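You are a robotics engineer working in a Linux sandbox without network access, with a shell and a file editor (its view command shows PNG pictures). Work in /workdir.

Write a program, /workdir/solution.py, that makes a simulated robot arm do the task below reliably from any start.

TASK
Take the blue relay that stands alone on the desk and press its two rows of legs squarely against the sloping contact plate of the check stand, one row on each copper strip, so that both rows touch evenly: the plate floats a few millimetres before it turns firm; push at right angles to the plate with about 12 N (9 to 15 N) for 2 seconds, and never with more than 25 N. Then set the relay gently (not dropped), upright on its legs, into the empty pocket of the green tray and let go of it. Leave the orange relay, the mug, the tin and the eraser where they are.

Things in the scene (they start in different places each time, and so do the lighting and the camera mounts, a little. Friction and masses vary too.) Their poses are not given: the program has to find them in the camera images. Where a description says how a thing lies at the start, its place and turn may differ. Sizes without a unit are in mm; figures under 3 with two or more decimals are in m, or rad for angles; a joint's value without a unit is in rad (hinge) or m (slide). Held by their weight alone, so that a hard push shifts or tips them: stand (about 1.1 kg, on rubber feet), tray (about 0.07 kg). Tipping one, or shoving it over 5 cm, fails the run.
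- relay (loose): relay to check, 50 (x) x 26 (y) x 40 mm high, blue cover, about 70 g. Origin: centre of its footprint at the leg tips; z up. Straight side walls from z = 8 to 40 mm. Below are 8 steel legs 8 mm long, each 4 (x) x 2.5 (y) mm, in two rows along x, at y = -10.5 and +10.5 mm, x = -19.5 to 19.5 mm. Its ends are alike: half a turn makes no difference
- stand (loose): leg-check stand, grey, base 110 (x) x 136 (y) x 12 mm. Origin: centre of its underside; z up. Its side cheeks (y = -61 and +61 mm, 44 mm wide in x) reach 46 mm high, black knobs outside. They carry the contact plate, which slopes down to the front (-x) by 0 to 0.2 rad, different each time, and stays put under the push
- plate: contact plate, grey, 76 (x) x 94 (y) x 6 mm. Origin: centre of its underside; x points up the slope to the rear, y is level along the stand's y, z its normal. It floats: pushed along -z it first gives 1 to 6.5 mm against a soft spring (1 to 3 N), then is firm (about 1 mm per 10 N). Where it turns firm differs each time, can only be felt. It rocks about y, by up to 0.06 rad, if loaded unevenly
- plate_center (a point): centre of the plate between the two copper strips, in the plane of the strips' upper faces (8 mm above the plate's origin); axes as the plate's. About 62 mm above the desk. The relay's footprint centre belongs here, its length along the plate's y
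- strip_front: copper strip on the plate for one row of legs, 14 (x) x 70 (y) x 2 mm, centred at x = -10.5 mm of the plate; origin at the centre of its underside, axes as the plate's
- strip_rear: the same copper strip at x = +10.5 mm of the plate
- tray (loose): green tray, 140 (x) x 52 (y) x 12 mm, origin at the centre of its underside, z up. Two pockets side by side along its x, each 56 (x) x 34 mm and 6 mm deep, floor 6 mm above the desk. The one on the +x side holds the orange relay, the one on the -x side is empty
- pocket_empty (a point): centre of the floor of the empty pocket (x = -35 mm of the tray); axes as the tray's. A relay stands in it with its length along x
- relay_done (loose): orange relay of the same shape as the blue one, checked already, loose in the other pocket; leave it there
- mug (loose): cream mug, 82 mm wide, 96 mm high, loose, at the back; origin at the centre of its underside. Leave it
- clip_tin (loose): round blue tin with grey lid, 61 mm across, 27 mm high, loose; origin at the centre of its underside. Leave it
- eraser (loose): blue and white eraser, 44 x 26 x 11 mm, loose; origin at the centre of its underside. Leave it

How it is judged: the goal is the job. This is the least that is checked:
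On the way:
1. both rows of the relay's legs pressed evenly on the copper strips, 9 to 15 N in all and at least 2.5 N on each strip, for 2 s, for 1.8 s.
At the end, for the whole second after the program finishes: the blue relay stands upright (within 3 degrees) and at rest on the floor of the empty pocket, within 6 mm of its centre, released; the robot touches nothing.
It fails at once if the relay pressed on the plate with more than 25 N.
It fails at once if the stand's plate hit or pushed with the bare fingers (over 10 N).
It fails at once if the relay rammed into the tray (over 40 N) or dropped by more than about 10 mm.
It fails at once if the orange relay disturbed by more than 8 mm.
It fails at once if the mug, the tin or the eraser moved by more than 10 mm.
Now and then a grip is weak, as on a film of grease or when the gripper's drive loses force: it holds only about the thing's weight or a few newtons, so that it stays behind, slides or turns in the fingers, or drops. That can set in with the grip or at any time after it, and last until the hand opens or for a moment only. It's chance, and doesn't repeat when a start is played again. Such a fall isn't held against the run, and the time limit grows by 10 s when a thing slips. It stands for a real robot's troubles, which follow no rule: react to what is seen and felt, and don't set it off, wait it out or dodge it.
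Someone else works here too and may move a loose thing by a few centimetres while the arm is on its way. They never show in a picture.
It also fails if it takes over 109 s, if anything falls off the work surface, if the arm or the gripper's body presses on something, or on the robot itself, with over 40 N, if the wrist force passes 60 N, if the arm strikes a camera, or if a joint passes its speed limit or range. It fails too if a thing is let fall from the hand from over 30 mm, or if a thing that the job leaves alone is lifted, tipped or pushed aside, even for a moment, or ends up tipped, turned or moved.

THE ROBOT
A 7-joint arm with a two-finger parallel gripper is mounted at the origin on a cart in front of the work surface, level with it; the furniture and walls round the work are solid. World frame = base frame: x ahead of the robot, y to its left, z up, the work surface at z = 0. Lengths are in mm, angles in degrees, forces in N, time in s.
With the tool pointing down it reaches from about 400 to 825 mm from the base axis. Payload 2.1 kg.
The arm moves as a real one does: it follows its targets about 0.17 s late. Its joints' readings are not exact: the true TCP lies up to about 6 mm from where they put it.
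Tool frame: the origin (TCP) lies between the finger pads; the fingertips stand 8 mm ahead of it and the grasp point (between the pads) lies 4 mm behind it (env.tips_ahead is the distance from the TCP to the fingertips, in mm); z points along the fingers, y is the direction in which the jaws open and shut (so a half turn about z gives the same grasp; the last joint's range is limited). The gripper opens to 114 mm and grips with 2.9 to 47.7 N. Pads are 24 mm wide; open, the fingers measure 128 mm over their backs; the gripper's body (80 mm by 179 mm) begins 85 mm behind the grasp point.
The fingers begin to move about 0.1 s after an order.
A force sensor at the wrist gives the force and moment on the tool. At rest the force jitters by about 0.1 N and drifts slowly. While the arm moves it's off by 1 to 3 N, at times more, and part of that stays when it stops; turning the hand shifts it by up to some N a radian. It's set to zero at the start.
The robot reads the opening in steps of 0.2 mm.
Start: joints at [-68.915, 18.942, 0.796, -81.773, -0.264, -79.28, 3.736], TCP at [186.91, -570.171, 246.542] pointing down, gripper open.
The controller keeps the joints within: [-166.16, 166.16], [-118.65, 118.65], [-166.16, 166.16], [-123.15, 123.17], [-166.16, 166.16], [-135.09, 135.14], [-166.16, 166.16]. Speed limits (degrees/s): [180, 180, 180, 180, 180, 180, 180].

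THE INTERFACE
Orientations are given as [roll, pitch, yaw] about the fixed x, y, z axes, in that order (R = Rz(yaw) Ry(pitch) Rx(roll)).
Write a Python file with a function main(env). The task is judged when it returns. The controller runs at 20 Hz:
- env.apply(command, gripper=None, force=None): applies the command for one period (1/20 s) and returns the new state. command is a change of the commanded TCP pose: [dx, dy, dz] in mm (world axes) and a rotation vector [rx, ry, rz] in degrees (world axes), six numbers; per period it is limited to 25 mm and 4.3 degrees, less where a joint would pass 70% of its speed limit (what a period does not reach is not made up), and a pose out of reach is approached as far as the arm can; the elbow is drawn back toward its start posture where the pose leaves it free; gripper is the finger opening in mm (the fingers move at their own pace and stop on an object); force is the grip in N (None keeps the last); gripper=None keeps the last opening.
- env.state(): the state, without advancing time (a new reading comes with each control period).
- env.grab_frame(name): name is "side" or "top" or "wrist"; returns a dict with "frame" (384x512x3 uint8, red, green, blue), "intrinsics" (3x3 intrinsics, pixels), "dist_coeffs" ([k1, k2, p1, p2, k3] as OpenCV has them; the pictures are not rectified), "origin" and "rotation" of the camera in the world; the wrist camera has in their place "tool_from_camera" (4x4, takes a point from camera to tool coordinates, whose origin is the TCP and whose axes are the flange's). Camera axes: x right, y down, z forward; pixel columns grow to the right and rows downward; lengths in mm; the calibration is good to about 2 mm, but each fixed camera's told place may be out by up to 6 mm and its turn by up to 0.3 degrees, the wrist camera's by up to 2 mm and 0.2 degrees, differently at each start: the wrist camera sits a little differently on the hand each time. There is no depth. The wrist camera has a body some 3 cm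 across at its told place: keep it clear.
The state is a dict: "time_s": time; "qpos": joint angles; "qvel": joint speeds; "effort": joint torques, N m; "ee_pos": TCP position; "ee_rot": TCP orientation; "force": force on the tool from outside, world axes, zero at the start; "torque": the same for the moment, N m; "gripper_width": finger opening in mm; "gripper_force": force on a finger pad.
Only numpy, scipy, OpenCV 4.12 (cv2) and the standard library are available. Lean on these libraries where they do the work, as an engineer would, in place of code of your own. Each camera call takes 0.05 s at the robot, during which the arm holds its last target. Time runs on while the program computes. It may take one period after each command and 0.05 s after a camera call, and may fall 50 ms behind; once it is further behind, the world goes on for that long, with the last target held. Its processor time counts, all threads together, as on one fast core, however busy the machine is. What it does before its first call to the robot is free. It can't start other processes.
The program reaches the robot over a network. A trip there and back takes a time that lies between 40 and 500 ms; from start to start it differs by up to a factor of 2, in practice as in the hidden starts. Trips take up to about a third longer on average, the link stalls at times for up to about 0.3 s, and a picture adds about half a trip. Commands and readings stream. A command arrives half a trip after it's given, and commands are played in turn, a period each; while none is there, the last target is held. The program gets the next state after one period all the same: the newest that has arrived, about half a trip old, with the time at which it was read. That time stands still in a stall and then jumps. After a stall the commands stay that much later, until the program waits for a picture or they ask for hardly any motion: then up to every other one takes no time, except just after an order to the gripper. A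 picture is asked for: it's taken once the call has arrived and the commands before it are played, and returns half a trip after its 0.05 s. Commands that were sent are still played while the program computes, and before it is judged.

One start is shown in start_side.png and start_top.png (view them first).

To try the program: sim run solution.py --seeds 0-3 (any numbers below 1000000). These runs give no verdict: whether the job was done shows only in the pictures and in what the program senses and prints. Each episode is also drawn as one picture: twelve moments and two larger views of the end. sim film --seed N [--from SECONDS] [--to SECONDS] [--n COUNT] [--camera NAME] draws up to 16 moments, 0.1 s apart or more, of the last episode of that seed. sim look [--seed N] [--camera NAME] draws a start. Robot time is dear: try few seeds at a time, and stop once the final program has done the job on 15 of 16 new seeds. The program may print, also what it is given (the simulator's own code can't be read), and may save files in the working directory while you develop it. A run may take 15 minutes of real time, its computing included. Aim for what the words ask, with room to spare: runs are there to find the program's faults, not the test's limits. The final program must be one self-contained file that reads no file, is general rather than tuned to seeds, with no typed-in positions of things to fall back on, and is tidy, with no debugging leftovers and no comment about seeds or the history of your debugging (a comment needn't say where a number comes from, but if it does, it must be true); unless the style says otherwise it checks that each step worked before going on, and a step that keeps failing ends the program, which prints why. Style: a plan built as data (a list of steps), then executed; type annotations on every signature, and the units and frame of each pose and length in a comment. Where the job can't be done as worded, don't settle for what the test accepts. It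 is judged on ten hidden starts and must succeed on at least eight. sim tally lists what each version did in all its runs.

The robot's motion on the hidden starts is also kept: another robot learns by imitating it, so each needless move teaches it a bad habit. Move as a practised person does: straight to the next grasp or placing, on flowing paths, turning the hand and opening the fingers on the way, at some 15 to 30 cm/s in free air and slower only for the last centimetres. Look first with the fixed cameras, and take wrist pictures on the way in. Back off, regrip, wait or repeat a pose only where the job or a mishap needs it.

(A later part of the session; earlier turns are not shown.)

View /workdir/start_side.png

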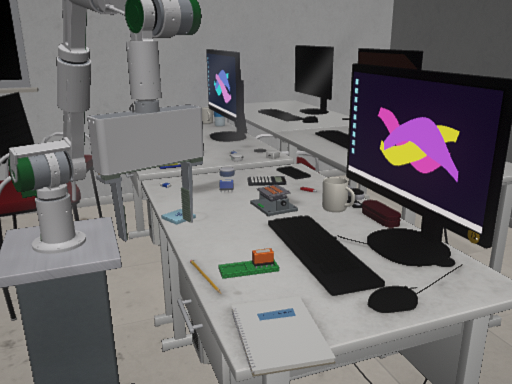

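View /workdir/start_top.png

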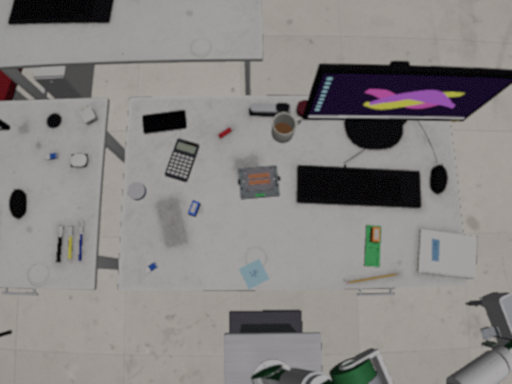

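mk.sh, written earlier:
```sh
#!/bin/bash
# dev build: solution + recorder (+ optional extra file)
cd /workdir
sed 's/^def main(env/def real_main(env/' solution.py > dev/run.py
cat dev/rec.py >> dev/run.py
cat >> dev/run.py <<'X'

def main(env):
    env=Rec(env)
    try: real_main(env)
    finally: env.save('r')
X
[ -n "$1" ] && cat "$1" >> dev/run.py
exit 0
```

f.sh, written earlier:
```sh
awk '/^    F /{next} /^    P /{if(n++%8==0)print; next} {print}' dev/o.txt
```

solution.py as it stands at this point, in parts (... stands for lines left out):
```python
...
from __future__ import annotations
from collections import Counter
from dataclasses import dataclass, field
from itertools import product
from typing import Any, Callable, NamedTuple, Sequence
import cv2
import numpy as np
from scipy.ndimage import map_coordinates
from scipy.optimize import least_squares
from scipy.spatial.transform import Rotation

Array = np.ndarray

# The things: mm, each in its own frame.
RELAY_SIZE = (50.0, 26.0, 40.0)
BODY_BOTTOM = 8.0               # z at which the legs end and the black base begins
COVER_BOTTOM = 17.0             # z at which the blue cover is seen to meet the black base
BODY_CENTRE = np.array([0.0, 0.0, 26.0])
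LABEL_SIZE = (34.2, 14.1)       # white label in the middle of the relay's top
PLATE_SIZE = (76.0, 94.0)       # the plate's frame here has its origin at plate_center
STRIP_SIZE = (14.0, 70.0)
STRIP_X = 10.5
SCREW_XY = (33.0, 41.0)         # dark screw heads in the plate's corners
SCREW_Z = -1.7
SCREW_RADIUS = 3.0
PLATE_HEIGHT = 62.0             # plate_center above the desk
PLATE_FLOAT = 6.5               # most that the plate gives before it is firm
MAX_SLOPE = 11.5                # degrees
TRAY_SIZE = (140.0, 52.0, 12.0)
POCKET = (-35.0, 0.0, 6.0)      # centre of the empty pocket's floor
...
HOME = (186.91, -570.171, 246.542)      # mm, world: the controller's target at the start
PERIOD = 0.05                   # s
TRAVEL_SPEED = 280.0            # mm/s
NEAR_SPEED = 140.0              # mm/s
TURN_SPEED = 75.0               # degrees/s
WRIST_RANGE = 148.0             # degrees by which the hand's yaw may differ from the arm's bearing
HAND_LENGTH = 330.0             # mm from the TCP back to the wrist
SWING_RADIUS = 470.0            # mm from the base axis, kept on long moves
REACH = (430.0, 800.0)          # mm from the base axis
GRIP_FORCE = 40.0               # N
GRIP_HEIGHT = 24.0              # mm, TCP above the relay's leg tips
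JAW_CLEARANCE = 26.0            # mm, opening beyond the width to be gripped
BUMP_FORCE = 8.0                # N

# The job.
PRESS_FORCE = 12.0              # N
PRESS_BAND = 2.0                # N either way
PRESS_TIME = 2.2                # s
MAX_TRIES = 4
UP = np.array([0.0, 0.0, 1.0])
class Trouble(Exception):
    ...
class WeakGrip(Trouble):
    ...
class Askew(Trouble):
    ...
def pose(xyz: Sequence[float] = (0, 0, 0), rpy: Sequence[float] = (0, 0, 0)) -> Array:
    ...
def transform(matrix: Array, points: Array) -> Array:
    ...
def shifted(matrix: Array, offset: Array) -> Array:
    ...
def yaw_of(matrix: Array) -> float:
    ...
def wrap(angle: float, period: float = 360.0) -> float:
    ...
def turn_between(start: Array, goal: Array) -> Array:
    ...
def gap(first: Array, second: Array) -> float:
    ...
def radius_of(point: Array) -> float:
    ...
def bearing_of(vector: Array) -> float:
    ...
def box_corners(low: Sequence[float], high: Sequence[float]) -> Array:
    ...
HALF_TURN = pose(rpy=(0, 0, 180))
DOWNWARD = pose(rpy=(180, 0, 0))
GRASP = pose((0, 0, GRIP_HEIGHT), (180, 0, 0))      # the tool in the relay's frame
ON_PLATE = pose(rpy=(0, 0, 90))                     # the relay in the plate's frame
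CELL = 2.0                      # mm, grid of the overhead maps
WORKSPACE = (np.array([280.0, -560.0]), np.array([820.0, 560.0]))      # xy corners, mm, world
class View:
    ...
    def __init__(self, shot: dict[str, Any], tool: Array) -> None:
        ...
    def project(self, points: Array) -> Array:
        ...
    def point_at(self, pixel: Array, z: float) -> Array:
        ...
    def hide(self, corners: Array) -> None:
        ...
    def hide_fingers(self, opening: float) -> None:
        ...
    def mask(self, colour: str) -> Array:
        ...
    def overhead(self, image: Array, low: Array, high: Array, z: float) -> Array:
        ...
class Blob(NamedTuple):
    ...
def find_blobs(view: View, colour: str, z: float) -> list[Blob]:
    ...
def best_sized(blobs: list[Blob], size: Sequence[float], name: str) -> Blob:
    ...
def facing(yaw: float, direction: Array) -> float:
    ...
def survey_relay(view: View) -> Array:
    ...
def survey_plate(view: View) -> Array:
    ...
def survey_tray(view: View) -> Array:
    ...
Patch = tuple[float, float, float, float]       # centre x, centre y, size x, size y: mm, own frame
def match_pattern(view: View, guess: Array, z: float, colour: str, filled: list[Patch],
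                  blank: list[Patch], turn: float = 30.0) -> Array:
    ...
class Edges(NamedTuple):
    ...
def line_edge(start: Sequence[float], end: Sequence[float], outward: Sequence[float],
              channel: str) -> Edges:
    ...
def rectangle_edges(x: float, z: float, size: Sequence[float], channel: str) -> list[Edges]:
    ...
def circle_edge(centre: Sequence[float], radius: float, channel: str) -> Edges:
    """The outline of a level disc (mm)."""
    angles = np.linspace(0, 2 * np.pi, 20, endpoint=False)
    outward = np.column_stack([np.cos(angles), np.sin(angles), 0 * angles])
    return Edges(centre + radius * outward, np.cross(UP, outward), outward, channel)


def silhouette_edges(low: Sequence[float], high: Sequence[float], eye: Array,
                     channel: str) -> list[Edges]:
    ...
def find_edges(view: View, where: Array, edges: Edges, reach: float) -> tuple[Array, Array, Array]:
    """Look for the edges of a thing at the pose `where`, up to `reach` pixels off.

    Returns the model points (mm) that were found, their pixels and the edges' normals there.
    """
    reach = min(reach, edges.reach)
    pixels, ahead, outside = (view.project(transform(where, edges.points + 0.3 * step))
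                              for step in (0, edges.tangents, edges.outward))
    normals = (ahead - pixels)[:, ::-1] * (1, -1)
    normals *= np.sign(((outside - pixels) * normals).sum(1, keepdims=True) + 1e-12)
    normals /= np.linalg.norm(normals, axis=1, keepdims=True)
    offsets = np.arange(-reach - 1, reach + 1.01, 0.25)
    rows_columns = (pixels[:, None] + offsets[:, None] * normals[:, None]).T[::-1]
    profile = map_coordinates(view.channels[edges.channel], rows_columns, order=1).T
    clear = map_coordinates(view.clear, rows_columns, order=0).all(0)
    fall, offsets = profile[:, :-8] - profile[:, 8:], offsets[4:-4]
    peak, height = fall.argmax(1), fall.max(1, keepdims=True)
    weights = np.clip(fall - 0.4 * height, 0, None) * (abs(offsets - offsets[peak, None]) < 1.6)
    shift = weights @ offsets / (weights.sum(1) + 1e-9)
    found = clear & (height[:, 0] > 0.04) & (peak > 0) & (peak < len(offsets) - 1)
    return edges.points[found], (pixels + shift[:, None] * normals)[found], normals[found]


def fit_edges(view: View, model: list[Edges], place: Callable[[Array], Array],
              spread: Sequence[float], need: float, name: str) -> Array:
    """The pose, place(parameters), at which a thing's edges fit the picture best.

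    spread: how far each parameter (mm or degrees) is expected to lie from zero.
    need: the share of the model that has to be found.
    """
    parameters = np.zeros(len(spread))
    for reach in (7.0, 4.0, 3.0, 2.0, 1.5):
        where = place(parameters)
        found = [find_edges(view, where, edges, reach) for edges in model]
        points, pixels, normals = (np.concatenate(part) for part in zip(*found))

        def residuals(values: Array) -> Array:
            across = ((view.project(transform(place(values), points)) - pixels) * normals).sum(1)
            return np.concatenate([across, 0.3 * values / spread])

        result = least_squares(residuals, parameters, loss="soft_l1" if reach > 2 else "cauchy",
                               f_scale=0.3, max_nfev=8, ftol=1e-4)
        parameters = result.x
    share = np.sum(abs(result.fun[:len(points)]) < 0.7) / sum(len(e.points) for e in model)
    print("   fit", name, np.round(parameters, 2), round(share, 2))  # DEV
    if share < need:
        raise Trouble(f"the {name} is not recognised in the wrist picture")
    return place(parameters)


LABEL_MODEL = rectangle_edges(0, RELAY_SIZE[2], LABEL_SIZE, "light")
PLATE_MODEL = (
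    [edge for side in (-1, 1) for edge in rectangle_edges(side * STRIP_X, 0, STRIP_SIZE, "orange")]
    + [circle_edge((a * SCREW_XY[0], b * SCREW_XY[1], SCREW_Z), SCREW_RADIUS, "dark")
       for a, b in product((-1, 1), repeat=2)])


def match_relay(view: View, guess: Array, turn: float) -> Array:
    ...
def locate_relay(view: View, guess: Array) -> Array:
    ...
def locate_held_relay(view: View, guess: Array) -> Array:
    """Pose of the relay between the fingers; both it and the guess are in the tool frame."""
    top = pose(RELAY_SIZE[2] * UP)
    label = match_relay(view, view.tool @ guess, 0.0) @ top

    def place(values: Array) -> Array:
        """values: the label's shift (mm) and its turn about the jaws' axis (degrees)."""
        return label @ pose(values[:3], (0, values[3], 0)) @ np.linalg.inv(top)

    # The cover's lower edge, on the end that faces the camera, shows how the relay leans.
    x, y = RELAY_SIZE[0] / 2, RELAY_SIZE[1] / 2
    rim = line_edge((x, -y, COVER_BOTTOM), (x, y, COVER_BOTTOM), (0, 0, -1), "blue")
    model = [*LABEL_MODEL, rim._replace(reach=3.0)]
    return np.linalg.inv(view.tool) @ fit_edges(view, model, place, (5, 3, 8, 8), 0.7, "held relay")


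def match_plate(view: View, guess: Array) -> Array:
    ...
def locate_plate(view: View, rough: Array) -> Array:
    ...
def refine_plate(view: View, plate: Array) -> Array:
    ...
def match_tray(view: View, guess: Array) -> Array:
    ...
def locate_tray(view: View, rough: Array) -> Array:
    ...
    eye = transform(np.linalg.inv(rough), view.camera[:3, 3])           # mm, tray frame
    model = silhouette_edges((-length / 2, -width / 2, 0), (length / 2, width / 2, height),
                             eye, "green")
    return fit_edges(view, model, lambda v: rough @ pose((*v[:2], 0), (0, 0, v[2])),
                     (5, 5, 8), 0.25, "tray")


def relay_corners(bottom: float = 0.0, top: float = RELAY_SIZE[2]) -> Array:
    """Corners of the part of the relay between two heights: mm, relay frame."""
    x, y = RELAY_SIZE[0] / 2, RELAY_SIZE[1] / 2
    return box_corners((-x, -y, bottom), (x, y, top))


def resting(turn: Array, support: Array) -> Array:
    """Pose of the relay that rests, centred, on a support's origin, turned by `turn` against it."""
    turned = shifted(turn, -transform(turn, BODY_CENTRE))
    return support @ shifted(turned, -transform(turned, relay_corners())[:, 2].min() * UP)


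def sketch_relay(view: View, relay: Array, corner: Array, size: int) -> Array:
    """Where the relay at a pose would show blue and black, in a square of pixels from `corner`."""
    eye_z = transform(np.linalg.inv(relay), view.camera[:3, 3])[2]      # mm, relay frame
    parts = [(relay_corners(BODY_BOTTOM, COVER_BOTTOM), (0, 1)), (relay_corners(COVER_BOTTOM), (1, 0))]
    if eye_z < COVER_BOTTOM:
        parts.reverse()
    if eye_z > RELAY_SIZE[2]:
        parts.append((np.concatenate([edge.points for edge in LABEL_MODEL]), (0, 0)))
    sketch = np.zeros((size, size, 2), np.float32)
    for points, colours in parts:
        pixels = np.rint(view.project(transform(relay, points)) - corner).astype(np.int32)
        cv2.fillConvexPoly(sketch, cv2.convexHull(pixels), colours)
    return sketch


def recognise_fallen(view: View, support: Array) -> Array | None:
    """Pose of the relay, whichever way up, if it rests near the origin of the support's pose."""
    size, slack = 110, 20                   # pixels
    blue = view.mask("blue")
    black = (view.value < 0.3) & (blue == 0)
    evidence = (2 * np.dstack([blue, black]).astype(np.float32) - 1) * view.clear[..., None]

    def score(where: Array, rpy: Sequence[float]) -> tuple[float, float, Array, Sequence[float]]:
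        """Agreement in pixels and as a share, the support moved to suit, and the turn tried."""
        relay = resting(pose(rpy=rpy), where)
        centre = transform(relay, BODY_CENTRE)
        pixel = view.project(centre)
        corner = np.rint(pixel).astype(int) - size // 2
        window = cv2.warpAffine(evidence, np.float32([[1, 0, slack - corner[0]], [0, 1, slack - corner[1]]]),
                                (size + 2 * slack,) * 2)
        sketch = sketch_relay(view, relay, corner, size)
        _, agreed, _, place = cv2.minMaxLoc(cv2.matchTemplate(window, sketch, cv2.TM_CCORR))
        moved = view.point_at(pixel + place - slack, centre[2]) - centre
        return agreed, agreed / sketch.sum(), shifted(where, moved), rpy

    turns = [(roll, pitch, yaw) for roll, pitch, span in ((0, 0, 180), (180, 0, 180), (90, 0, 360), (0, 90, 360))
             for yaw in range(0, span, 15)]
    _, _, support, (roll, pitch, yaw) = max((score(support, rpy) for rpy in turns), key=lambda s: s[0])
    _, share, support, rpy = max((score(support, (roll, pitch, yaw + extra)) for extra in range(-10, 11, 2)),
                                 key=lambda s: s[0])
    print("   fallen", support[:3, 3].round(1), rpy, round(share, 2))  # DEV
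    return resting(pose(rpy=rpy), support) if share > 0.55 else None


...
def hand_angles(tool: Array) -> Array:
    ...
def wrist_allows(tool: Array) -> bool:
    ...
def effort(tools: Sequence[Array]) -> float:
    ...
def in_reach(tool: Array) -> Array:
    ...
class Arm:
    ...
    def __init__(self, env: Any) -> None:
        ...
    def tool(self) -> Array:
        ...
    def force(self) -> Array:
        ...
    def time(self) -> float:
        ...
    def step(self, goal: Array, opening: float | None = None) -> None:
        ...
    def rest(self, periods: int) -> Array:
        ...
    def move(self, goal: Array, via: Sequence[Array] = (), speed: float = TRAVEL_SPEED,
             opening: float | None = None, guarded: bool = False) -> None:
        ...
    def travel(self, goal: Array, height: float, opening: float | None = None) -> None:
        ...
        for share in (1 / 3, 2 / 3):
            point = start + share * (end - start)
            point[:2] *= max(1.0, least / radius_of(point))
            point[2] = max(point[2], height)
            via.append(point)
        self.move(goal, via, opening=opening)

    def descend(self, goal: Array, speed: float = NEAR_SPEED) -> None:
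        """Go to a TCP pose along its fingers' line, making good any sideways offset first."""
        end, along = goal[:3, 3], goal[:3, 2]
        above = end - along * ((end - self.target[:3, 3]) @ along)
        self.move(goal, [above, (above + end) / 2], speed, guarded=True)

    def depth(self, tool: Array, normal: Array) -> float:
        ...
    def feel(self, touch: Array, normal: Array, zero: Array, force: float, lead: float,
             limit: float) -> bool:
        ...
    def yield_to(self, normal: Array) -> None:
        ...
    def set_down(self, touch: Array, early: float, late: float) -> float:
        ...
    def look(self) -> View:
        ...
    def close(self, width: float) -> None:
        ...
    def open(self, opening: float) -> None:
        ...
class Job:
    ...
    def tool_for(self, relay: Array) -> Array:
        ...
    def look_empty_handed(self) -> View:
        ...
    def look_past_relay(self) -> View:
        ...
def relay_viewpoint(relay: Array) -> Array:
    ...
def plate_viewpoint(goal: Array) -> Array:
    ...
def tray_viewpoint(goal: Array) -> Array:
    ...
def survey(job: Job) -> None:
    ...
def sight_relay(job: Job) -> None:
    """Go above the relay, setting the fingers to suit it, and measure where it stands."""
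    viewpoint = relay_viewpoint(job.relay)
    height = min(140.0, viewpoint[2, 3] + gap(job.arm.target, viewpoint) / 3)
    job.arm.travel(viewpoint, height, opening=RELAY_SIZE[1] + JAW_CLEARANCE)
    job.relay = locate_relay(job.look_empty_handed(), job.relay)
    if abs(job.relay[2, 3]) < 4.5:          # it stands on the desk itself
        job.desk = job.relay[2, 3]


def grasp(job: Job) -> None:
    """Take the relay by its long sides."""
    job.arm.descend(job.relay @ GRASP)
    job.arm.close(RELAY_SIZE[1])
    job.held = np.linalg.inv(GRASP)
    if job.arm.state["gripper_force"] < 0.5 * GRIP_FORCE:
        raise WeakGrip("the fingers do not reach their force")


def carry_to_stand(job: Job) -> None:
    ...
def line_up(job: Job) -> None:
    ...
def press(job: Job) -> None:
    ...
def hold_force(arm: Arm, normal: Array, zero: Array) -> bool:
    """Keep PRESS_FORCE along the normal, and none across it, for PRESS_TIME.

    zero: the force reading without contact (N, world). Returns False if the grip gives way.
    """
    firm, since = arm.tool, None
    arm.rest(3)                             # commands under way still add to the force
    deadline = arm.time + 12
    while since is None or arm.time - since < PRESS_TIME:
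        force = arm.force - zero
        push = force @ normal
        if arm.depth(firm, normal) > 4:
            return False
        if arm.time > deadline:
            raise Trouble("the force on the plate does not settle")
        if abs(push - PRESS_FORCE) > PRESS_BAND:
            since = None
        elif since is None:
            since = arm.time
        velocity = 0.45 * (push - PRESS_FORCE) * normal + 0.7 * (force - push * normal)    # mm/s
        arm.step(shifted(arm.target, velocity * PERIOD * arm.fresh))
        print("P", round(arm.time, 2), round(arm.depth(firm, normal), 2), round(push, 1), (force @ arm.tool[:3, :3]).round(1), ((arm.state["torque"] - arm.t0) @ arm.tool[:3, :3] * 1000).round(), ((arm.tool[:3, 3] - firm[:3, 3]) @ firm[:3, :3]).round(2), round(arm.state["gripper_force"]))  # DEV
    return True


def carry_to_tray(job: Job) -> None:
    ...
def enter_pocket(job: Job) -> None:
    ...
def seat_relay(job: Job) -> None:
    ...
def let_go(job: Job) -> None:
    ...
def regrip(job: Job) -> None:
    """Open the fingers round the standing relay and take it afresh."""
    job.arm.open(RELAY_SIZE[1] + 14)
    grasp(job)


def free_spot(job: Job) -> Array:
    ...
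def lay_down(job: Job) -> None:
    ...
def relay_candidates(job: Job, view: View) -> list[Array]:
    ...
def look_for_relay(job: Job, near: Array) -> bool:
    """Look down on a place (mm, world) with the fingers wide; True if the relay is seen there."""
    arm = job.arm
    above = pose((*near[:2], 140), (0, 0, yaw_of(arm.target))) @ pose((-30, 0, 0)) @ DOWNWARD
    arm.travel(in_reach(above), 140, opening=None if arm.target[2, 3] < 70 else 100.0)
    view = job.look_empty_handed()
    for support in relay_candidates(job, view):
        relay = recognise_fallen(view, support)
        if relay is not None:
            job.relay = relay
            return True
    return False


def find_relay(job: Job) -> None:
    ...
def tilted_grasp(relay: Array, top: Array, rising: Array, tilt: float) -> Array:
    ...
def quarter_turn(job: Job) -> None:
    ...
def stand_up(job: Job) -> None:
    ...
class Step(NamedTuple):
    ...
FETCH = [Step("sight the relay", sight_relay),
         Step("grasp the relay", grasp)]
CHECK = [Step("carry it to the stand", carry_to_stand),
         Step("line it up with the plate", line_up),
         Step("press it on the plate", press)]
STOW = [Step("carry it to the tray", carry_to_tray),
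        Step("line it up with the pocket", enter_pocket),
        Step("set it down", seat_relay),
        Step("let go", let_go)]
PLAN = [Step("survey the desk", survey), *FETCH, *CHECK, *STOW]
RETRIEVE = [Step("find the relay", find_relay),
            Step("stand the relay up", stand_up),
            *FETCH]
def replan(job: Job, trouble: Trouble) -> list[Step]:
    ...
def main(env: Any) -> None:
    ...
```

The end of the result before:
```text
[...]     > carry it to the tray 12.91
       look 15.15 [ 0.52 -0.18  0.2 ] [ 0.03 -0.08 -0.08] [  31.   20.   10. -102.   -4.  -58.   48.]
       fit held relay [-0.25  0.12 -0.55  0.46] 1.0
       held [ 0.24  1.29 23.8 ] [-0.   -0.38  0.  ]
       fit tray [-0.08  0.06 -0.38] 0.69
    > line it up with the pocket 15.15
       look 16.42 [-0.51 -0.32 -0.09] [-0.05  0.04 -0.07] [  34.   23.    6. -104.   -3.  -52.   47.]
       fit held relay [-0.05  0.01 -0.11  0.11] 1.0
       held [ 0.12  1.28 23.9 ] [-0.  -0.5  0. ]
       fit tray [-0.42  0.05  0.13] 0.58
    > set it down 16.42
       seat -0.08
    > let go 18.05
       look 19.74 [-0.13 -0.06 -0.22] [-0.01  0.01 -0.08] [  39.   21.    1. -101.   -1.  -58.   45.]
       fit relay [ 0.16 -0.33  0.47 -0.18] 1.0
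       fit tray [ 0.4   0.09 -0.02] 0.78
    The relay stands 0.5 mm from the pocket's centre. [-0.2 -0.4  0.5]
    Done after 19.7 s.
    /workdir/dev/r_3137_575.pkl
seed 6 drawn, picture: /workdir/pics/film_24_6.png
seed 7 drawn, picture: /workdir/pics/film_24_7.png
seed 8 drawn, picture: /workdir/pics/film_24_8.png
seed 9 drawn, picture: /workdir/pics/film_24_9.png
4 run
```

```bash
cd /workdir; python - <<'E'
s=open('solution.py').read()
def rep(a,b):
    global s
    assert s.count(a)==1,a
    s=s.replace(a,b)
rep('''        velocity = 0.45 * (push - PRESS_FORCE) * normal + 0.7 * (force - push * normal)    # mm/s
''','''        across = force - push * normal
        velocity = (0.55 * (push - PRESS_FORCE) * normal                    # mm/s
                    + 0.7 * across / max(1.0, np.linalg.norm(across)))
''')
rep("job.arm.travel(viewpoint, height, opening=RELAY_SIZE[1] + JAW_CLEARANCE)","job.arm.travel(viewpoint, height, opening=LOOK_OPENING)")
rep("Go above the relay, setting the fingers to suit it, and measure","Go above the relay and measure")
rep("BUMP_FORCE =","LOOK_OPENING = 84.0             # mm, leaves the camera a wide view between the fingers\nBUMP_FORCE =")
rep("else 100.0)","else LOOK_OPENING)")
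rep("    job.arm.descend(job.relay @ GRASP)\n","    job.arm.descend(job.relay @ GRASP, opening=RELAY_SIZE[1] + JAW_CLEARANCE)\n")
rep("def descend(self, goal: Array, speed: float = NEAR_SPEED) -> None:","def descend(self, goal: Array, speed: float = NEAR_SPEED, opening: float | None = None) -> None:")
rep("speed, guarded=True)\n\n    def depth","speed, opening, guarded=True)\n\n    def depth")
rep("job.arm.open(RELAY_SIZE[1] + 14)","job.arm.open(RELAY_SIZE[1] + JAW_CLEARANCE)")
open('solution.py','w').write(s)
E
cat > dev/x1.py <<'E'
_hold=hold_force
def hold_force(arm,normal,zero):
    r=_hold(arm,normal,zero)
    ang=0;rows=[]
    for goal in (0,1,2,3,4.5,2,0,-1,-2,-3,-4.5,-2,0):
        acc=[]
        for i in range(44):
            d=np.clip(goal-ang,-.12,.12);ang+=d
            F=arm.force-zero;p=F@normal;ac=F-p*normal
            v=.55*(p-12)*normal+.9*ac/max(1,np.linalg.norm(ac))
            arm.step(shifted(arm.target@pose((0,0,24),(d,0,0))@pose((0,0,-24)),v*PERIOD*arm.fresh))
            if i>27: acc.append(np.r_[F@arm.tool[:3,:3],(arm.state['torque']-arm.t0)@arm.tool[:3,:3]*1000])
        m=np.mean(acc,0);print('SW',goal,m.round(2),round(m[3]+190*m[1]))
    return r
E
dev/mk.sh dev/x1.py; sim run dev/run.py --seeds 10 > dev/o.txt; sh dev/f.sh
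```

```text
seed 10: ran (57.39 s, 0.31 s of it while the program computed)
  peaks (forces smoothed over 0.04 s; joint_speed as a share of its limit): {'wrist_N': 15.3, 'joint_speed': 0.45}
  printed:
    > survey the desk 0.0
    > sight the relay 0.0
       look 2.8 [-1.24  0.45 -0.68] [ 0.04  0.1  -0.07] [ -41.   12.    9. -114.   -2.  -54.  -15.]
       fit relay [-4.03  0.85 -1.48 -1.95] 1.0
    > grasp the relay 2.8
    > carry it to the stand 4.2
    5.1 s, step 'carry it to the stand': the relay has left the fingers.
    > find the relay 5.07
       look 6.86 [2.11 1.02 0.82] [-0.07 -0.16  0.19] [ -34.    7.   -0. -111.    0.  -62.  -51.]
       fallen [ 374.3 -294.7   -1.5] (0, 0, 169) 0.62
    > stand the relay up 6.86
    > sight the relay 6.86
       look 8.59 [ 0.25 -0.18  0.13] [-0.04 -0.06 -0.15] [ -30.   14.   -4. -112.    1.  -54.  -24.]
       fit relay [ 0.36 -0.26  0.33  0.83] 1.0
    > grasp the relay 8.59
    > carry it to the stand 9.93
       look 13.16 [-0.49 -1.71  0.05] [-0.07  0.08 -0.18] [ -2.  30.  16. -83.  -9. -69. -76.]
       fit held relay [-1.97  0.97 -0.53  0.05] 1.0
       held [-1.000e-02 -9.000e-01  2.453e+01] [ 0.   -0.05  0.  ]
       fit plate [ 0.6   0.7  -1.39 -1.43  0.08] 1.0
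    > line it up with the plate 13.16
       look 14.7 [-0.25 -0.65  0.61] [ 0.   -0.01 -0.15] [  7.  28.  10. -89.  -7. -57. -71.]
       fit held relay [ 0.02  0.05  0.04 -0.05] 1.0
       held [ 0.04 -0.95 24.49] [-0. -0.  0.]
       fit plate [-0.3  -3.51] 0.41
    > press it on the plate 14.7
    P 17.5 0.38 6.5 [-0.6 -0.6 -6.5] [214. -37.  12.] [-0.    0.03  0.38] 40
    P 17.92 0.66 8.9 [-0.6 -1.5 -8.9] [371. -69.  12.] [0.03 0.04 0.66] 40
    P 18.3 0.84 10.6 [ -0.8  -1.9 -10.6] [437. -82.   5.] [0.04 0.03 0.84] 40
    P 18.68 0.93 10.9 [ -1.   -2.  -10.9] [449. -85.  15.] [0.06 0.01 0.93] 40
    P 19.12 0.97 11.3 [ -0.6  -1.9 -11.3] [420. -88.  14.] [ 0.05 -0.01  0.97] 40
    P 19.51 0.99 11.8 [ -0.9  -1.7 -11.8] [380. -74.   6.] [ 0.05 -0.03  0.99] 40
    P 19.88 0.98 11.7 [ -0.9  -1.5 -11.7] [346. -70.   9.] [ 0.04 -0.05  0.98] 40
    P 20.28 0.99 11.6 [ -0.6  -1.2 -11.6] [302. -63.   3.] [ 0.03 -0.07  0.99] 40
    SW 0 [ -0.82  -1.23 -10.9  297.64 -68.1    9.14] 63
    SW 1 [ -0.65  -0.05 -12.14 -28.97 -42.01  20.96] -38
    SW 2 [  0.22  -0.28 -12.   -17.24 142.1    8.94] -71
    SW 3 [ 1.1000e-01 -4.0000e-01 -1.2030e+01 -1.8640e+01  1.1094e+02  6.1300e+00] -95
    SW 4.5 [ 3.000e-02 -7.100e-01 -1.204e+01 -3.177e+01  9.387e+01  8.350e+00] -166
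    SW 2 [ -0.16  -1.01 -12.56 118.43  47.82   9.02] -74
    SW 0 [-3.000e-02  2.000e-02 -1.182e+01  3.233e+01  8.453e+01  1.010e+00] 36
    SW -1 [ 2.0000e-02  2.1000e-01 -1.1970e+01  1.1410e+01  1.0227e+02  2.8300e+00] 52
    SW -2 [ 4.0000e-02  4.5000e-01 -1.1680e+01  2.3920e+01  1.0261e+02 -2.1700e+00] 108
    SW -3 [ 7.000e-02  7.400e-01 -1.191e+01 -4.310e+00  9.755e+01 -9.100e-01] 137
    SW -4.5 [-1.000e-02  1.010e+00 -1.198e+01  2.277e+01  9.864e+01 -1.700e+00] 215
    SW -2 [ 9.0000e-02  8.0000e-01 -1.1140e+01 -8.5750e+01  1.3703e+02  7.7000e+00] 66
    SW 0 [  0.16   0.42 -11.9  -99.5  121.03   6.91] -20
    > carry it to the tray 49.0
       look 51.12 [ 0.45  0.35 -0.03] [-0.02  0.   -0.07] [  37.   10.   -9. -116.    2.  -54.   -5.]
       fit held relay [ 0.02 -0.11  0.21  0.28] 1.0
       held [-0.14 -0.84 24.28] [-0.   -0.29  0.  ]
       fit tray [-0.99  0.68 -0.84] 0.61
    > line it up with the pocket 51.12
       look 52.42 [ 0.68 -1.26  0.33] [ 0.01 -0.04 -0.25] [  35.   15.   -9. -118.    3.  -47.   -6.]
       fit held relay [-0.1   0.02 -0.09 -0.23] 1.0
       held [-0.07 -0.86 24.37] [-0.   -0.06  0.  ]
       fit tray [0.5  0.22 0.21] 0.42
    > set it down 52.42
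       seat 0.23
    > let go 54.21
       look 55.96 [-0.13  0.   -0.23] [-0.    0.01 -0.07] [  36.   11.  -10. -115.    2.  -54.   -5.]
       fit relay [-0.09  0.13 -0.02 -0.26] 1.0
       fit tray [-0.22 -0.51 -0.14] 0.69
    The relay stands 0.6 mm from the pocket's centre. [ 0.1  0.6 -0. ]
    Done after 56.0 s.
    /workdir/dev/r_3309_583.pkl
seed 10 drawn, picture: /workdir/pics/film_25_10.png
1 run
```

```bash
cd /workdir; python - <<'E'
s=open('solution.py').read()
def rep(a,b):
    global s
    assert s.count(a)==1,a
    s=s.replace(a,b)
def between(a,b,new):
    global s
    i=s.index(a);j=s.index(b,i) if b else len(s);s=s[:i]+new+s[j:]
rep('''    firm, since = arm.tool, None
    arm.rest(3)                             # commands under way still add to the force
    deadline = arm.time + 12
''','''    firm, since, deadline = arm.tool, None, arm.time + 12
    # The arm flexes outward under the load; drawing the target in keeps the push square.
    inward = firm[:3, 3] * (-1, -1, 0) / radius_of(firm[:3, 3])
    arm.move(shifted(arm.target, ARM_FLEX * PRESS_FORCE * (inward - 0.3 * normal)))
''')
rep("GRIP_FORCE = 40.0 ","ARM_FLEX = 0.18                 # mm by which the TCP gives outward per N of downward push\nGRIP_FORCE = 40.0 ")
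rep("+ 0.7 * across /","+ 0.9 * across /")
rep("for reach in (7.0, 4.0, 3.0, 2.0, 1.5):","for reach in (10.0, 6.0, 3.0, 2.0, 1.5):")
rep("np.cross(UP, outward), outward, channel)","np.cross(UP, outward), outward, channel, 4.0)")
rep('LABEL_MODEL = rectangle_edges(0, RELAY_SIZE[2], LABEL_SIZE, "light")','LABEL_MODEL = [edge._replace(reach=6.0)\n               for edge in rectangle_edges(0, RELAY_SIZE[2], LABEL_SIZE, "light")]')
between("    clear = map_coordinates(view.clear","    peak, height",'''    clear = map_coordinates(view.clear, rows_columns, order=0).T
    usable = clear[:, :-8] & clear[:, 8:]
    usable[:, [0, -1]] = 0
    fall, offsets = (profile[:, :-8] - profile[:, 8:]) * usable, offsets[4:-4]
''')
between("    found = clear &","    return edges.points[found]",'''    rows = np.arange(len(peak))
    inside = usable[rows, peak - 1] & usable[rows, np.minimum(peak + 1, len(offsets) - 1)]
    found = (height[:, 0] > 0.04) & (inside > 0)
''')
open('solution.py','w').write(s)
E
cat > dev/t5.py <<'E'
# offline regression over recorded runs: every standard picture sequence
import sys;sys.path.insert(0,'/workdir')
from solution import *
import pickle,glob,io,contextlib
np.set_printoptions(precision=2,suppress=True,linewidth=200)
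for f in sys.argv[1:]:
    log,pics=pickle.load(open(f,'rb'))
    if len(pics)!=7: continue
    V=[View(p[1],pose(p[3]['ee_pos'],p[3]['ee_rot'])) for p in pics]
    o=io.StringIO()
    with contextlib.redirect_stdout(o):
      try:
        r,p,t=survey_relay(V[0]),survey_plate(V[0]),survey_tray(V[0])
        V[1].hide_fingers(pics[1][3]['gripper_width']);r=locate_relay(V[1],r);h=np.linalg.inv(GRASP);t[2,3]=r[2,3]
        for v in V[2:6]:
            h=locate_held_relay(v,h);v.hide_fingers(25.5);v.hide(transform(v.tool@h,1.05*relay_corners(2.)))
        p=locate_plate(V[2],match_plate(V[2],p));refine_plate(V[3],p)
        for d in((3,0),(-3,0),(0,3),(0,-3)):
            try: print('err',round(gap(refine_plate(V[3],p@pose((*d,0))),refine_plate(V[3],p)),1))
            except Trouble: print('err X')
        t=locate_tray(V[4],match_tray(V[4],t));locate_tray(V[5],t)
      except Trouble as e: print('err',e)
    print(f,' '.join(l.split()[-1] if l.startswith('   fit') else '['+l[4:]+']' for l in o.getvalue().splitlines()))
E
python dev/t5.py dev/r_*.pkl
cat > dev/x1.py <<'E'
_ap=Rec.apply
def ap(s,c,gripper=None,force=None):
    st=s.e.state(); s.n=getattr(s,'n',0); s.k=getattr(s,'k',0)
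    if st['gripper_force']>20 and st['ee_pos'][2]>105 and s.k==0:
        s.n+=1
        if s.n==6: s.k=1
    if s.k:
        s.k+=1
        if s.k==2: gripper=34
        if s.k==7: gripper=14
    return _ap(s,c,gripper,force)
Rec.apply=ap
E
dev/mk.sh dev/x1.py; sim run dev/run.py --seeds 11-12 > dev/o.txt; sh dev/f.sh
```

```text
dev/r_3137_575.pkl 0.91 1.0 1.0 1.0 1.0 1.0 0.45 0.45 0.45 [0.0] 0.45 0.45 [0.0] 0.45 0.45 [0.0] 0.45 0.45 [0.0] 0.69 0.6
dev/r_3169_624.pkl 1.0 1.0 1.0 1.0 1.0 1.0 0.46 0.46 0.46 [0.0] 0.46 0.46 [0.0] 0.46 0.46 [0.0] 0.46 0.46 [0.0] 0.44 0.46
dev/r_3172_691.pkl 1.0 0.99 0.99 0.99 1.0 1.0 0.45 0.45 0.45 [0.0] 0.45 0.45 [0.0] 0.45 0.45 [0.0] 0.45 0.45 [0.0] 0.66 0.58
dev/r_3248_445.pkl 1.0 1.0 1.0 1.0 1.0 1.0 0.45 0.45 0.45 [0.0] 0.45 0.45 [0.0] 0.45 0.45 [0.0] 0.45 0.45 [0.0] 0.68 0.46
dev/r_3424_739.pkl 1.0 1.0 1.0 1.0 1.0 1.0 0.44 0.44 0.44 [0.0] 0.44 0.44 [0.0] 0.44 0.44 [0.0] 0.44 0.44 [0.0] 0.54 0.44
seed 11: ran (50.18 s, 0.89 s of it while the program computed)
  peaks (forces smoothed over 0.04 s; joint_speed as a share of its limit): {'wrist_N': 10.82, 'joint_speed': 0.57}
  printed:
    > survey the desk 0.0
    > sight the relay 0.0
       look 5.04 [ 2.2  -3.6  -0.02] [-0.11 -0.03 -0.54] [  27.   12.   22. -114.   -6.  -55.    7.]
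       fit relay [-3.04  0.1  -0.21  0.03] 1.0
    > grasp the relay 5.04
    > carry it to the stand 6.44
    8.6 s, step 'carry it to the stand': the relay has left the fingers.
    > find the relay 8.55
       look 9.43 [-0.12  0.11  0.11] [ 0.    0.1  -0.08] [  11.    8.   -9. -110.    1.  -62.  -42.]
       fallen [ 4.704e+02  7.350e+01 -2.000e-01] (90, 0, 39) 0.67
    > stand the relay up 9.43
       look 18.4 [-0.92 -0.2  -0.39] [-0.05  0.18  0.01] [  34.   12.   -3. -106.    1.  -63.  -90.]
       fallen [ 4.244e+02  2.558e+02 -2.000e-01] (90, 0, 32) 0.57
       look 28.32 [-0.35 -0.18 -0.04] [-0.05  0.05 -0.02] [  39.   13.   -9. -104.    2.  -63.  -91.]
       fallen [ 4.306e+02  2.555e+02 -2.000e-01] (0, 0, 28) 0.63
    > sight the relay 28.32
       look 31.26 [-0.15  0.35 -0.06] [-0.01  0.01 -0.1 ] [  47.   19.  -14. -107.    6.  -55.    2.]
       fit relay [-2.32  0.23 -1.18  1.87] 1.0
    > grasp the relay 31.26
    > carry it to the stand 32.6
       look 34.99 [-0.07  0.28 -0.25] [0.01 0.02 0.01] [  17.   13.  -15. -108.    4.  -60.  -43.]
       fit held relay [-1.06  0.32  0.49  0.33] 1.0
       held [ 0.17  1.05 23.51] [ 0.   -0.33 -0.  ]
       fit plate [-0.2  -0.7  -1.81 -1.19 -3.08] 1.0
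    > line it up with the plate 34.99
       look 36.73 [ 0.23  0.17 -0.14] [-0.01  0.02 -0.06] [  17.   19.  -10. -105.    1.  -55.  -35.]
       fit held relay [-0.02  0.02 -0.03  0.01] 1.0
       held [ 0.15  1.03 23.54] [ 0.   -0.35 -0.  ]
       fit plate [-0.44 -1.08] 0.45
    > press it on the plate 36.73
    P 38.65 0.66 9.1 [-1.  -1.5 -9.2] [ 279. -311.   -4.] [0.14 0.16 0.66] 40
    P 39.05 0.71 9.4 [ 0.1 -0.6 -9.4] [ 32. -66.  -3.] [0.01 0.03 0.71] 40
    P 39.43 0.85 10.6 [  0.   -0.5 -10.6] [ 41. -88. -10.] [0.01 0.01 0.85] 40
    P 39.83 0.94 11.6 [ -0.3  -0.5 -11.6] [  48. -121.   -6.] [-0.01  0.02  0.94] 40
    P 40.25 0.98 11.8 [ -0.3  -0.4 -11.8] [  23. -118.   -4.] [-0.02 -0.    0.98] 40
    P 40.62 0.97 11.7 [ -0.2  -0.5 -11.7] [ -8. -99.  -5.] [-0.02 -0.01  0.97] 40
    P 41.05 0.99 11.5 [  0.2  -0.3 -11.5] [-37. -79.  -2.] [-0.05 -0.03  0.99] 40
    P 41.43 1.0 11.6 [  0.1  -0.3 -11.6] [-33. -67.   0.] [-0.05 -0.04  1.  ] 40
    > carry it to the tray 41.43
       look 43.8 [-0.29 -0.22  0.33] [ 0.   -0.02 -0.14] [ -10.   13.  -21. -113.    6.  -54.  -42.]
       fit held relay [-0.01 -0.    0.01 -0.06] 1.0
       held [ 0.18  1.04 23.53] [ 0.   -0.29 -0.  ]
       fit tray [ 0.42  0.87 -1.1 ] 0.66
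    > line it up with the pocket 43.8
       look 45.22 [-0.21 -0.34  0.21] [ 0.01 -0.   -0.13] [ -12.   18.  -19. -115.    8.  -48.  -42.]
       fit held relay [-0.02  0.01 -0.03  0.01] 1.0
       held [ 0.15  1.02 23.56] [ 0.  -0.3 -0. ]
       fit tray [0.71 0.47 0.16] 0.52
    > set it down 45.22
       seat -0.51
    > let go 46.96
       look 48.72 [ 0.22  0.56 -0.16] [-0.02  0.    0.01] [ -11.   14.  -19. -112.    6.  -54.  -40.]
       fit relay [-1.58 -0.11  1.48 -0.17] 1.0
       fit tray [-0.39 -0.13  0.02] 0.72
    The relay stands 0.8 mm from the pocket's centre. [ 0.8 -0.2  1.5]
    Done after 48.7 s.
    /workdir/dev/r_3192_605.pkl
seed 12: ran (41.28 s, 0.67 s of it while the program computed)
  peaks (forces smoothed over 0.04 s; joint_speed as a share of its limit): {'wrist_N': 11.63, 'joint_speed': 0.66}
  printed:
    > survey the desk 0.0
    > sight the relay 0.0
       look 2.95 [-1.07  0.3  -0.58] [ 0.02  0.09 -0.13] [ -34.   10.    6. -117.   -1.  -53.   42.]
       fit relay [-2.32 -0.18  0.23  2.27] 1.0
    > grasp the relay 2.95
    > carry it to the stand 4.34
    6.7 s, step 'carry it to the stand': the relay has left the fingers.
    > find the relay 6.69
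       look 7.99 [0.03 0.02 0.08] [ 0.03  0.05 -0.11] [ -13.   12.    9. -105.   -2.  -63.  -57.]
       fallen [ 4.879e+02 -4.770e+01  2.000e-01] (90, 0, 150) 0.69
    > stand the relay up 7.99
       look 17.15 [-1.    0.5   0.18] [ 0.09  0.06 -0.12] [ -10.   13.    2. -104.   -0.  -63.  -89.]
       fallen [ 5.059e+02 -7.960e+01  2.000e-01] (0, 0, 171) 0.64
    > sight the relay 17.15
       look 19.98 [ 0.44  0.15 -0.22] [-0.02 -0.01 -0.1 ] [   3.   19.   -9. -106.    3.  -55.    1.]
       fit relay [ 1.16 -0.48  1.29 -0.68] 1.0
    > grasp the relay 19.98
    > carry it to the stand 21.31
       look 23.94 [-0.18 -0.04 -0.05] [-0.    0.01 -0.02] [  3.  25.   9. -90.  -4. -66. -62.]
       fit held relay [ 0.47 -0.23 -0.46  0.05] 0.99
       held [ 0.43  0.23 24.46] [-0.   -0.05 -0.  ]
       fit plate [-0.96 -3.25  1.03 -0.52 -1.67] 0.93
    > line it up with the plate 23.94
       look 25.52 [-0.2  -0.58 -0.1 ] [-0.02  0.02 -0.15] [ 11.  27.   6. -92.  -5. -59. -56.]
       fit held relay [-0.07  0.04 -0.11 -0.07] 0.99
       held [ 0.4   0.19 24.57] [-0.    0.02  0.  ]
       fit plate [-0.82 -0.22] 0.44
    > press it on the plate 25.52
    P 28.52 0.5 8.4 [-0.8 -1.5 -8.4] [ 391. -166.   -1.] [0.16 0.46 0.5 ] 40
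    P 28.89 0.53 8.7 [-0.8 -1.6 -8.7] [ 377. -171.   -0.] [0.14 0.41 0.53] 40
    P 29.08 0.53 8.6 [-0.4 -1.6 -8.6] [ 375. -160.   -1.] [0.15 0.4  0.53] 40
    P 29.68 0.68 9.4 [-0.5 -1.6 -9.4] [ 400. -175.    2.] [0.13 0.38 0.68] 40
    P 30.07 0.79 10.4 [ -0.6  -1.6 -10.4] [ 407. -171.    1.] [0.12 0.36 0.79] 40
    P 30.51 0.92 11.2 [ -0.7  -1.9 -11.2] [ 398. -169.    8.] [0.11 0.33 0.92] 40
    P 30.91 0.97 11.3 [ -0.5  -1.6 -11.4] [ 370. -152.    1.] [0.1  0.28 0.97] 40
    P 31.27 1.01 12.0 [ -0.6  -1.4 -12. ] [ 326. -146.    4.] [0.11 0.26 1.01] 40
    P 31.69 1.05 12.4 [ -0.2  -0.9 -12.4] [ 237. -109.    3.] [0.08 0.22 1.05] 40
    P 32.11 1.07 12.4 [ -0.   -0.8 -12.4] [171. -93.   4.] [0.09 0.18 1.07] 40
    > carry it to the tray 32.19
       look 34.43 [-0.19  0.94  0.53] [ 0.05 -0.05 -0.02] [ 41.  25.  -4. -95.   2. -60.  12.]
       fit held relay [-0.22 -0.08 -0.27  0.13] 1.0
       held [ 0.09  0.27 24.84] [-0.   -0.12  0.  ]
       fit tray [-2.18 -0.05 -0.92] 0.65
    > line it up with the pocket 34.43
       look 35.77 [-0.05  0.18  0.19] [ 0.01 -0.   -0.07] [ 39.  29.  -3. -96.   2. -55.  13.]
       fit held relay [ 0.08 -0.04  0.3   0.02] 1.0
       held [ 0.17  0.31 24.54] [-0.   -0.14  0.  ]
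       fit tray [ 0.74 -0.74  0.38] 0.5
    > set it down 35.77
       seat 0.21
    > let go 38.06
       look 39.84 [-0.03  0.01 -0.48] [ 0.01 -0.01 -0.07] [ 38.  26.  -1. -94.   0. -60.  13.]
       fit relay [-0.32  0.08  0.06  0.  ] 1.0
       fit tray [-0.23 -0.24  0.06] 0.7
    The relay stands 0.4 mm from the pocket's centre. [-0.1  0.4  0.1]
    Done after 39.8 s.
    /workdir/dev/r_3234_538.pkl
seed 11 drawn, picture: /workdir/pics/film_27_11.png
seed 12 drawn, picture: /workdir/pics/film_27_12.png
2 run
```

```bash
cd /workdir; cat > dev/t6.py <<'E'
import sys;sys.path.insert(0,'/workdir')
from solution import *
import pickle
np.set_printoptions(precision=2,suppress=True,linewidth=200)
out=[]
for f,i,xy in(('dev/r_3192_605.pkl',2,(470,73)),('dev/r_3192_605.pkl',3,(424,256)),('dev/r_3192_605.pkl',4,(430,255)),('dev/r_3234_538.pkl',2,(488,-47))):
    log,pics=pickle.load(open(f,'rb'));p=pics[i];v=View(p[1],pose(p[3]['ee_pos'],p[3]['ee_rot']));v.hide_fingers(84)
    T=recognise_fallen(v,pose((*xy,0)));c=np.rint(v.project(transform(T,BODY_CENTRE))).astype(int)-35
    sk=sketch_relay(v,T,c,70);cr=lambda a:a[c[1]:c[1]+70,c[0]:c[0]+70]
    b=v.mask('blue');k=(v.value<.3)&(b==0)
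    out.append(cv2.resize(np.vstack([np.clip(cr(p[1]['frame'])[...,::-1]*1.4,0,255),np.dstack([cr(b)*255,0*cr(b),cr(k)*255]),np.dstack([sk[...,0]*255,0*cr(b),sk[...,1]*255])]).astype('u1'),None,fx=5,fy=5,interpolation=0))
cv2.imwrite('dev/a.png',np.hstack(out))
E
python dev/t6.py; sim film --seed 11 --from 8 --to 30 --n 16 --camera side
```

View /workdir/dev/a.png

```text
   fallen [470.7  73.6  -0. ] (90, 0, 39) 0.67
   fallen [424.9 256.5  -0. ] (90, 0, 30) 0.57
   fallen [430. 255.   0.] (0, 0, 30) 0.63
   fallen [488.2 -48.4  -0. ] (90, 0, 146) 0.68
picture: /workdir/pics/part_0_11.png
```

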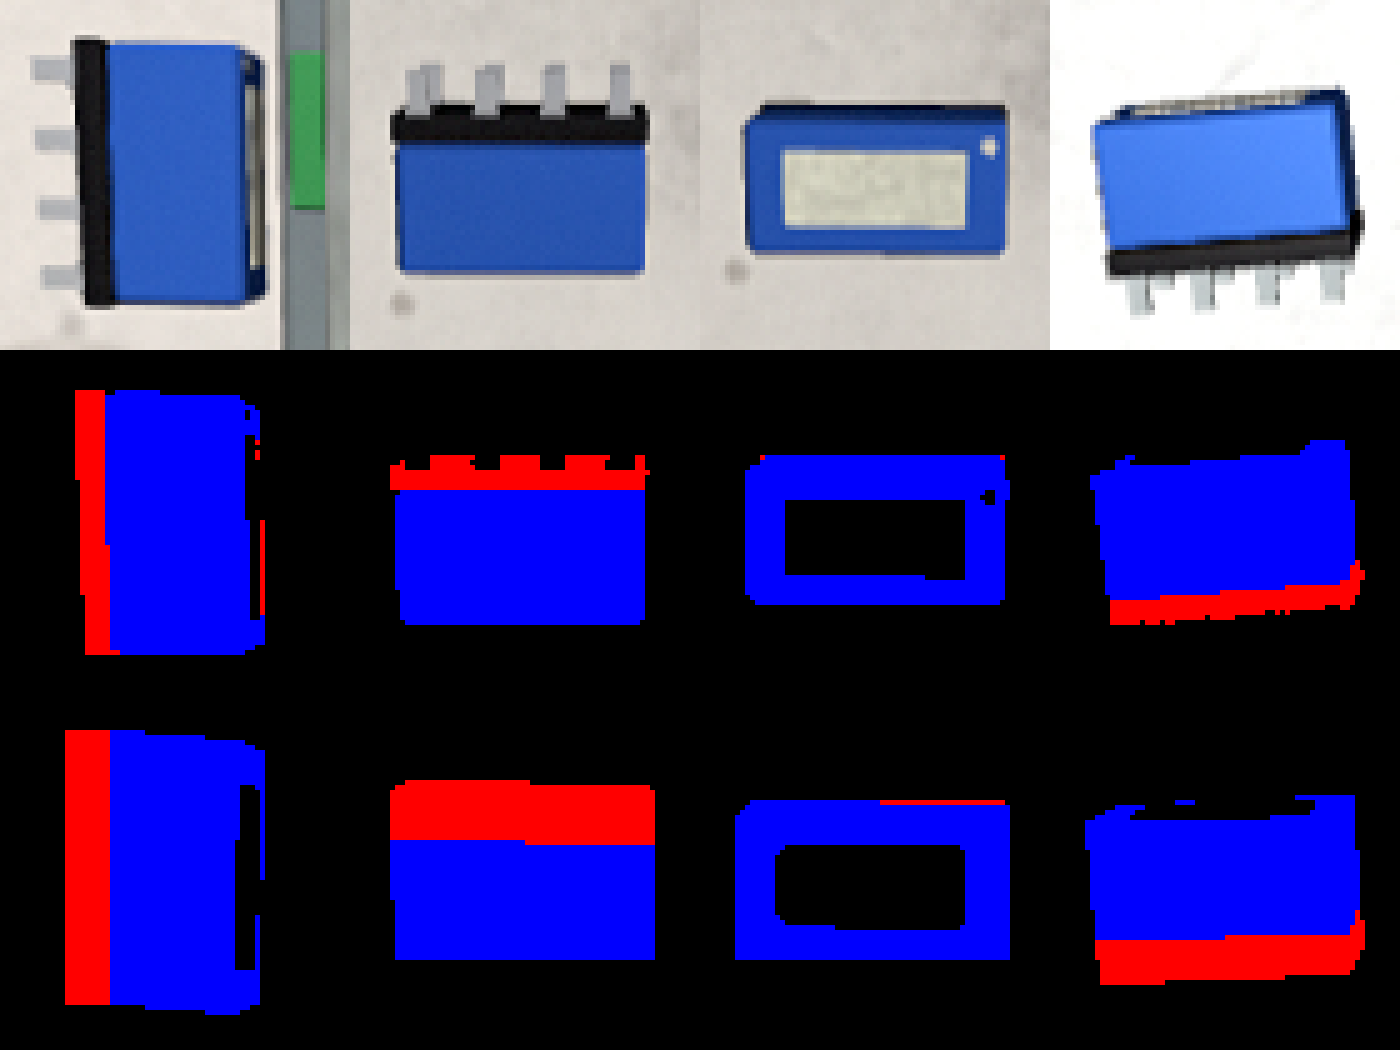

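View /workdir/pics/part_0_11.png

```bash
cd /workdir; python - <<'E'
s=open('solution.py').read()
def rep(a,b):
    global s
    assert s.count(a)==1,a
    s=s.replace(a,b)
def between(a,b,new):
    global s
    i=s.index(a);j=s.index(b,i) if b else len(s);s=s[:i]+new+s[j:]
rep("COVER_BOTTOM = 17.0             # z at which the blue cover is seen to meet the black base","COVER_BOTTOM = 14.0             # z at which the blue cover meets the black base\nCOVER_SIZE = (48.4, 24.4)       # the cover as it shows in pictures")
rep("    x, y = RELAY_SIZE[0] / 2, RELAY_SIZE[1] / 2\n    rim","    x, y = COVER_SIZE[0] / 2, COVER_SIZE[1] / 2\n    rim")
between("def relay_corners","def resting",'''def relay_corners(bottom: float = 0.0, top: float = RELAY_SIZE[2],
                  size: Sequence[float] = RELAY_SIZE) -> Array:
    """Corners of the part of the relay between two heights: mm, relay frame."""
    return box_corners((-size[0] / 2, -size[1] / 2, bottom), (size[0] / 2, size[1] / 2, top))


''')
rep("    parts = [(relay_corners(BODY_BOTTOM, COVER_BOTTOM), (0, 1)), (relay_corners(COVER_BOTTOM), (1, 0))]","""    parts = [(relay_corners(BODY_BOTTOM + 1, COVER_BOTTOM, COVER_SIZE), (0, 1)),
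             (relay_corners(COVER_BOTTOM, RELAY_SIZE[2] - 1, COVER_SIZE), (1, 0))]""")
rep("share > 0.55","share > 0.5")
open('solution.py','w').write(s)
E
python dev/t6.py; cat > dev/t7.py <<'E'
import sys;sys.path.insert(0,'/workdir')
from solution import *
import pickle
for f in sys.argv[1:]:
    log,pics=pickle.load(open(f,'rb'))
    if len(pics)==7:
        p=pics[2];locate_held_relay(View(p[1],pose(p[3]['ee_pos'],p[3]['ee_rot'])),np.linalg.inv(GRASP))
E
python dev/t7.py dev/r_*.pkl
```

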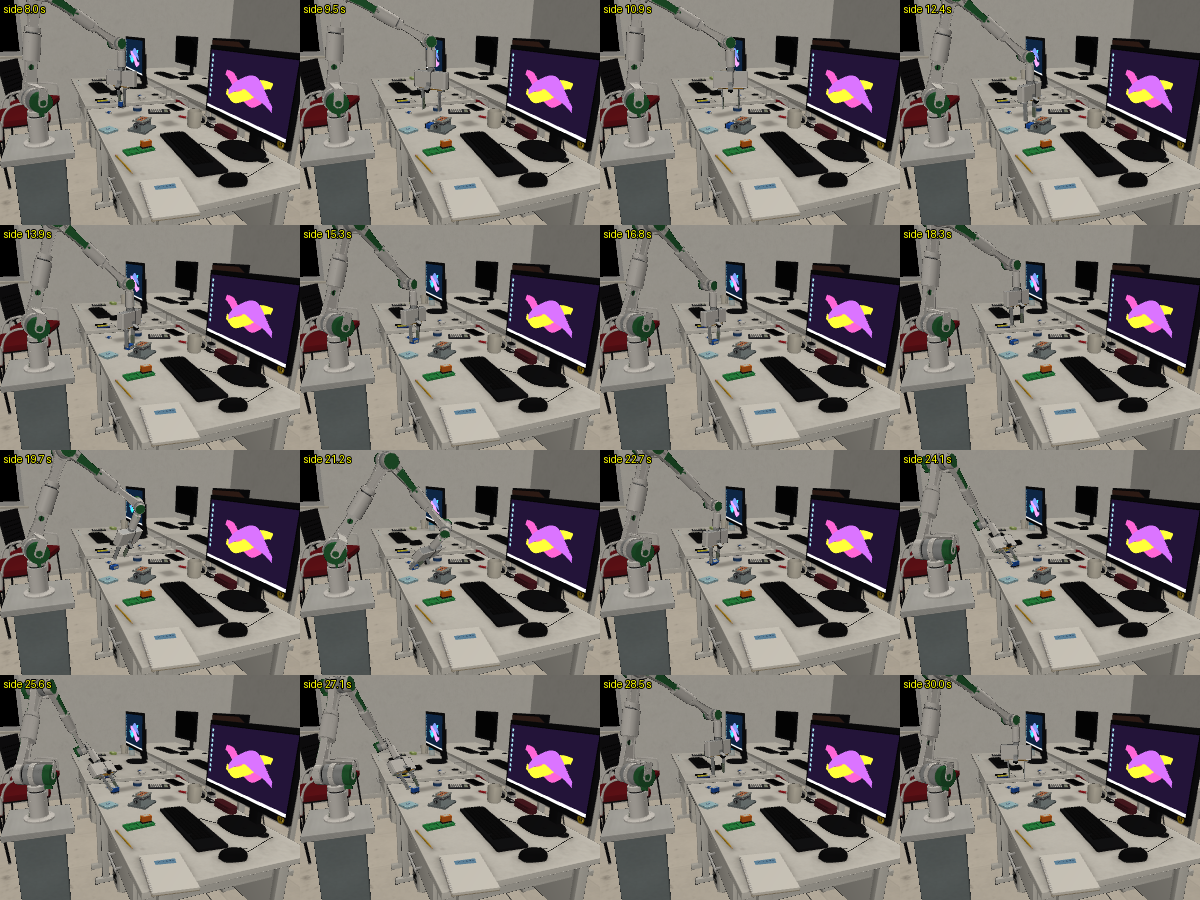

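```text
   fallen [471.3  71.5  -0. ] (90, 0, 41) 0.9
   fallen [425.5 253.4  -0. ] (90, 0, 32) 0.84
   fallen [430.8 255.5   0. ] (0, 0, 30) 0.86
   fallen [490.3 -47.4  -0. ] (90, 0, 148) 0.91
   fit held relay [-1.07 -0.65  0.83 -0.23] 1.0
   fit held relay [-1.39  0.97 -0.05 -0.22] 1.0
   fit held relay [-0.78  0.15  0.5   0.13] 1.0
   fit held relay [-0.31  0.69  0.07 -0.14] 1.0
   fit held relay [-1.35  0.94 -0.26  0.14] 1.0
```

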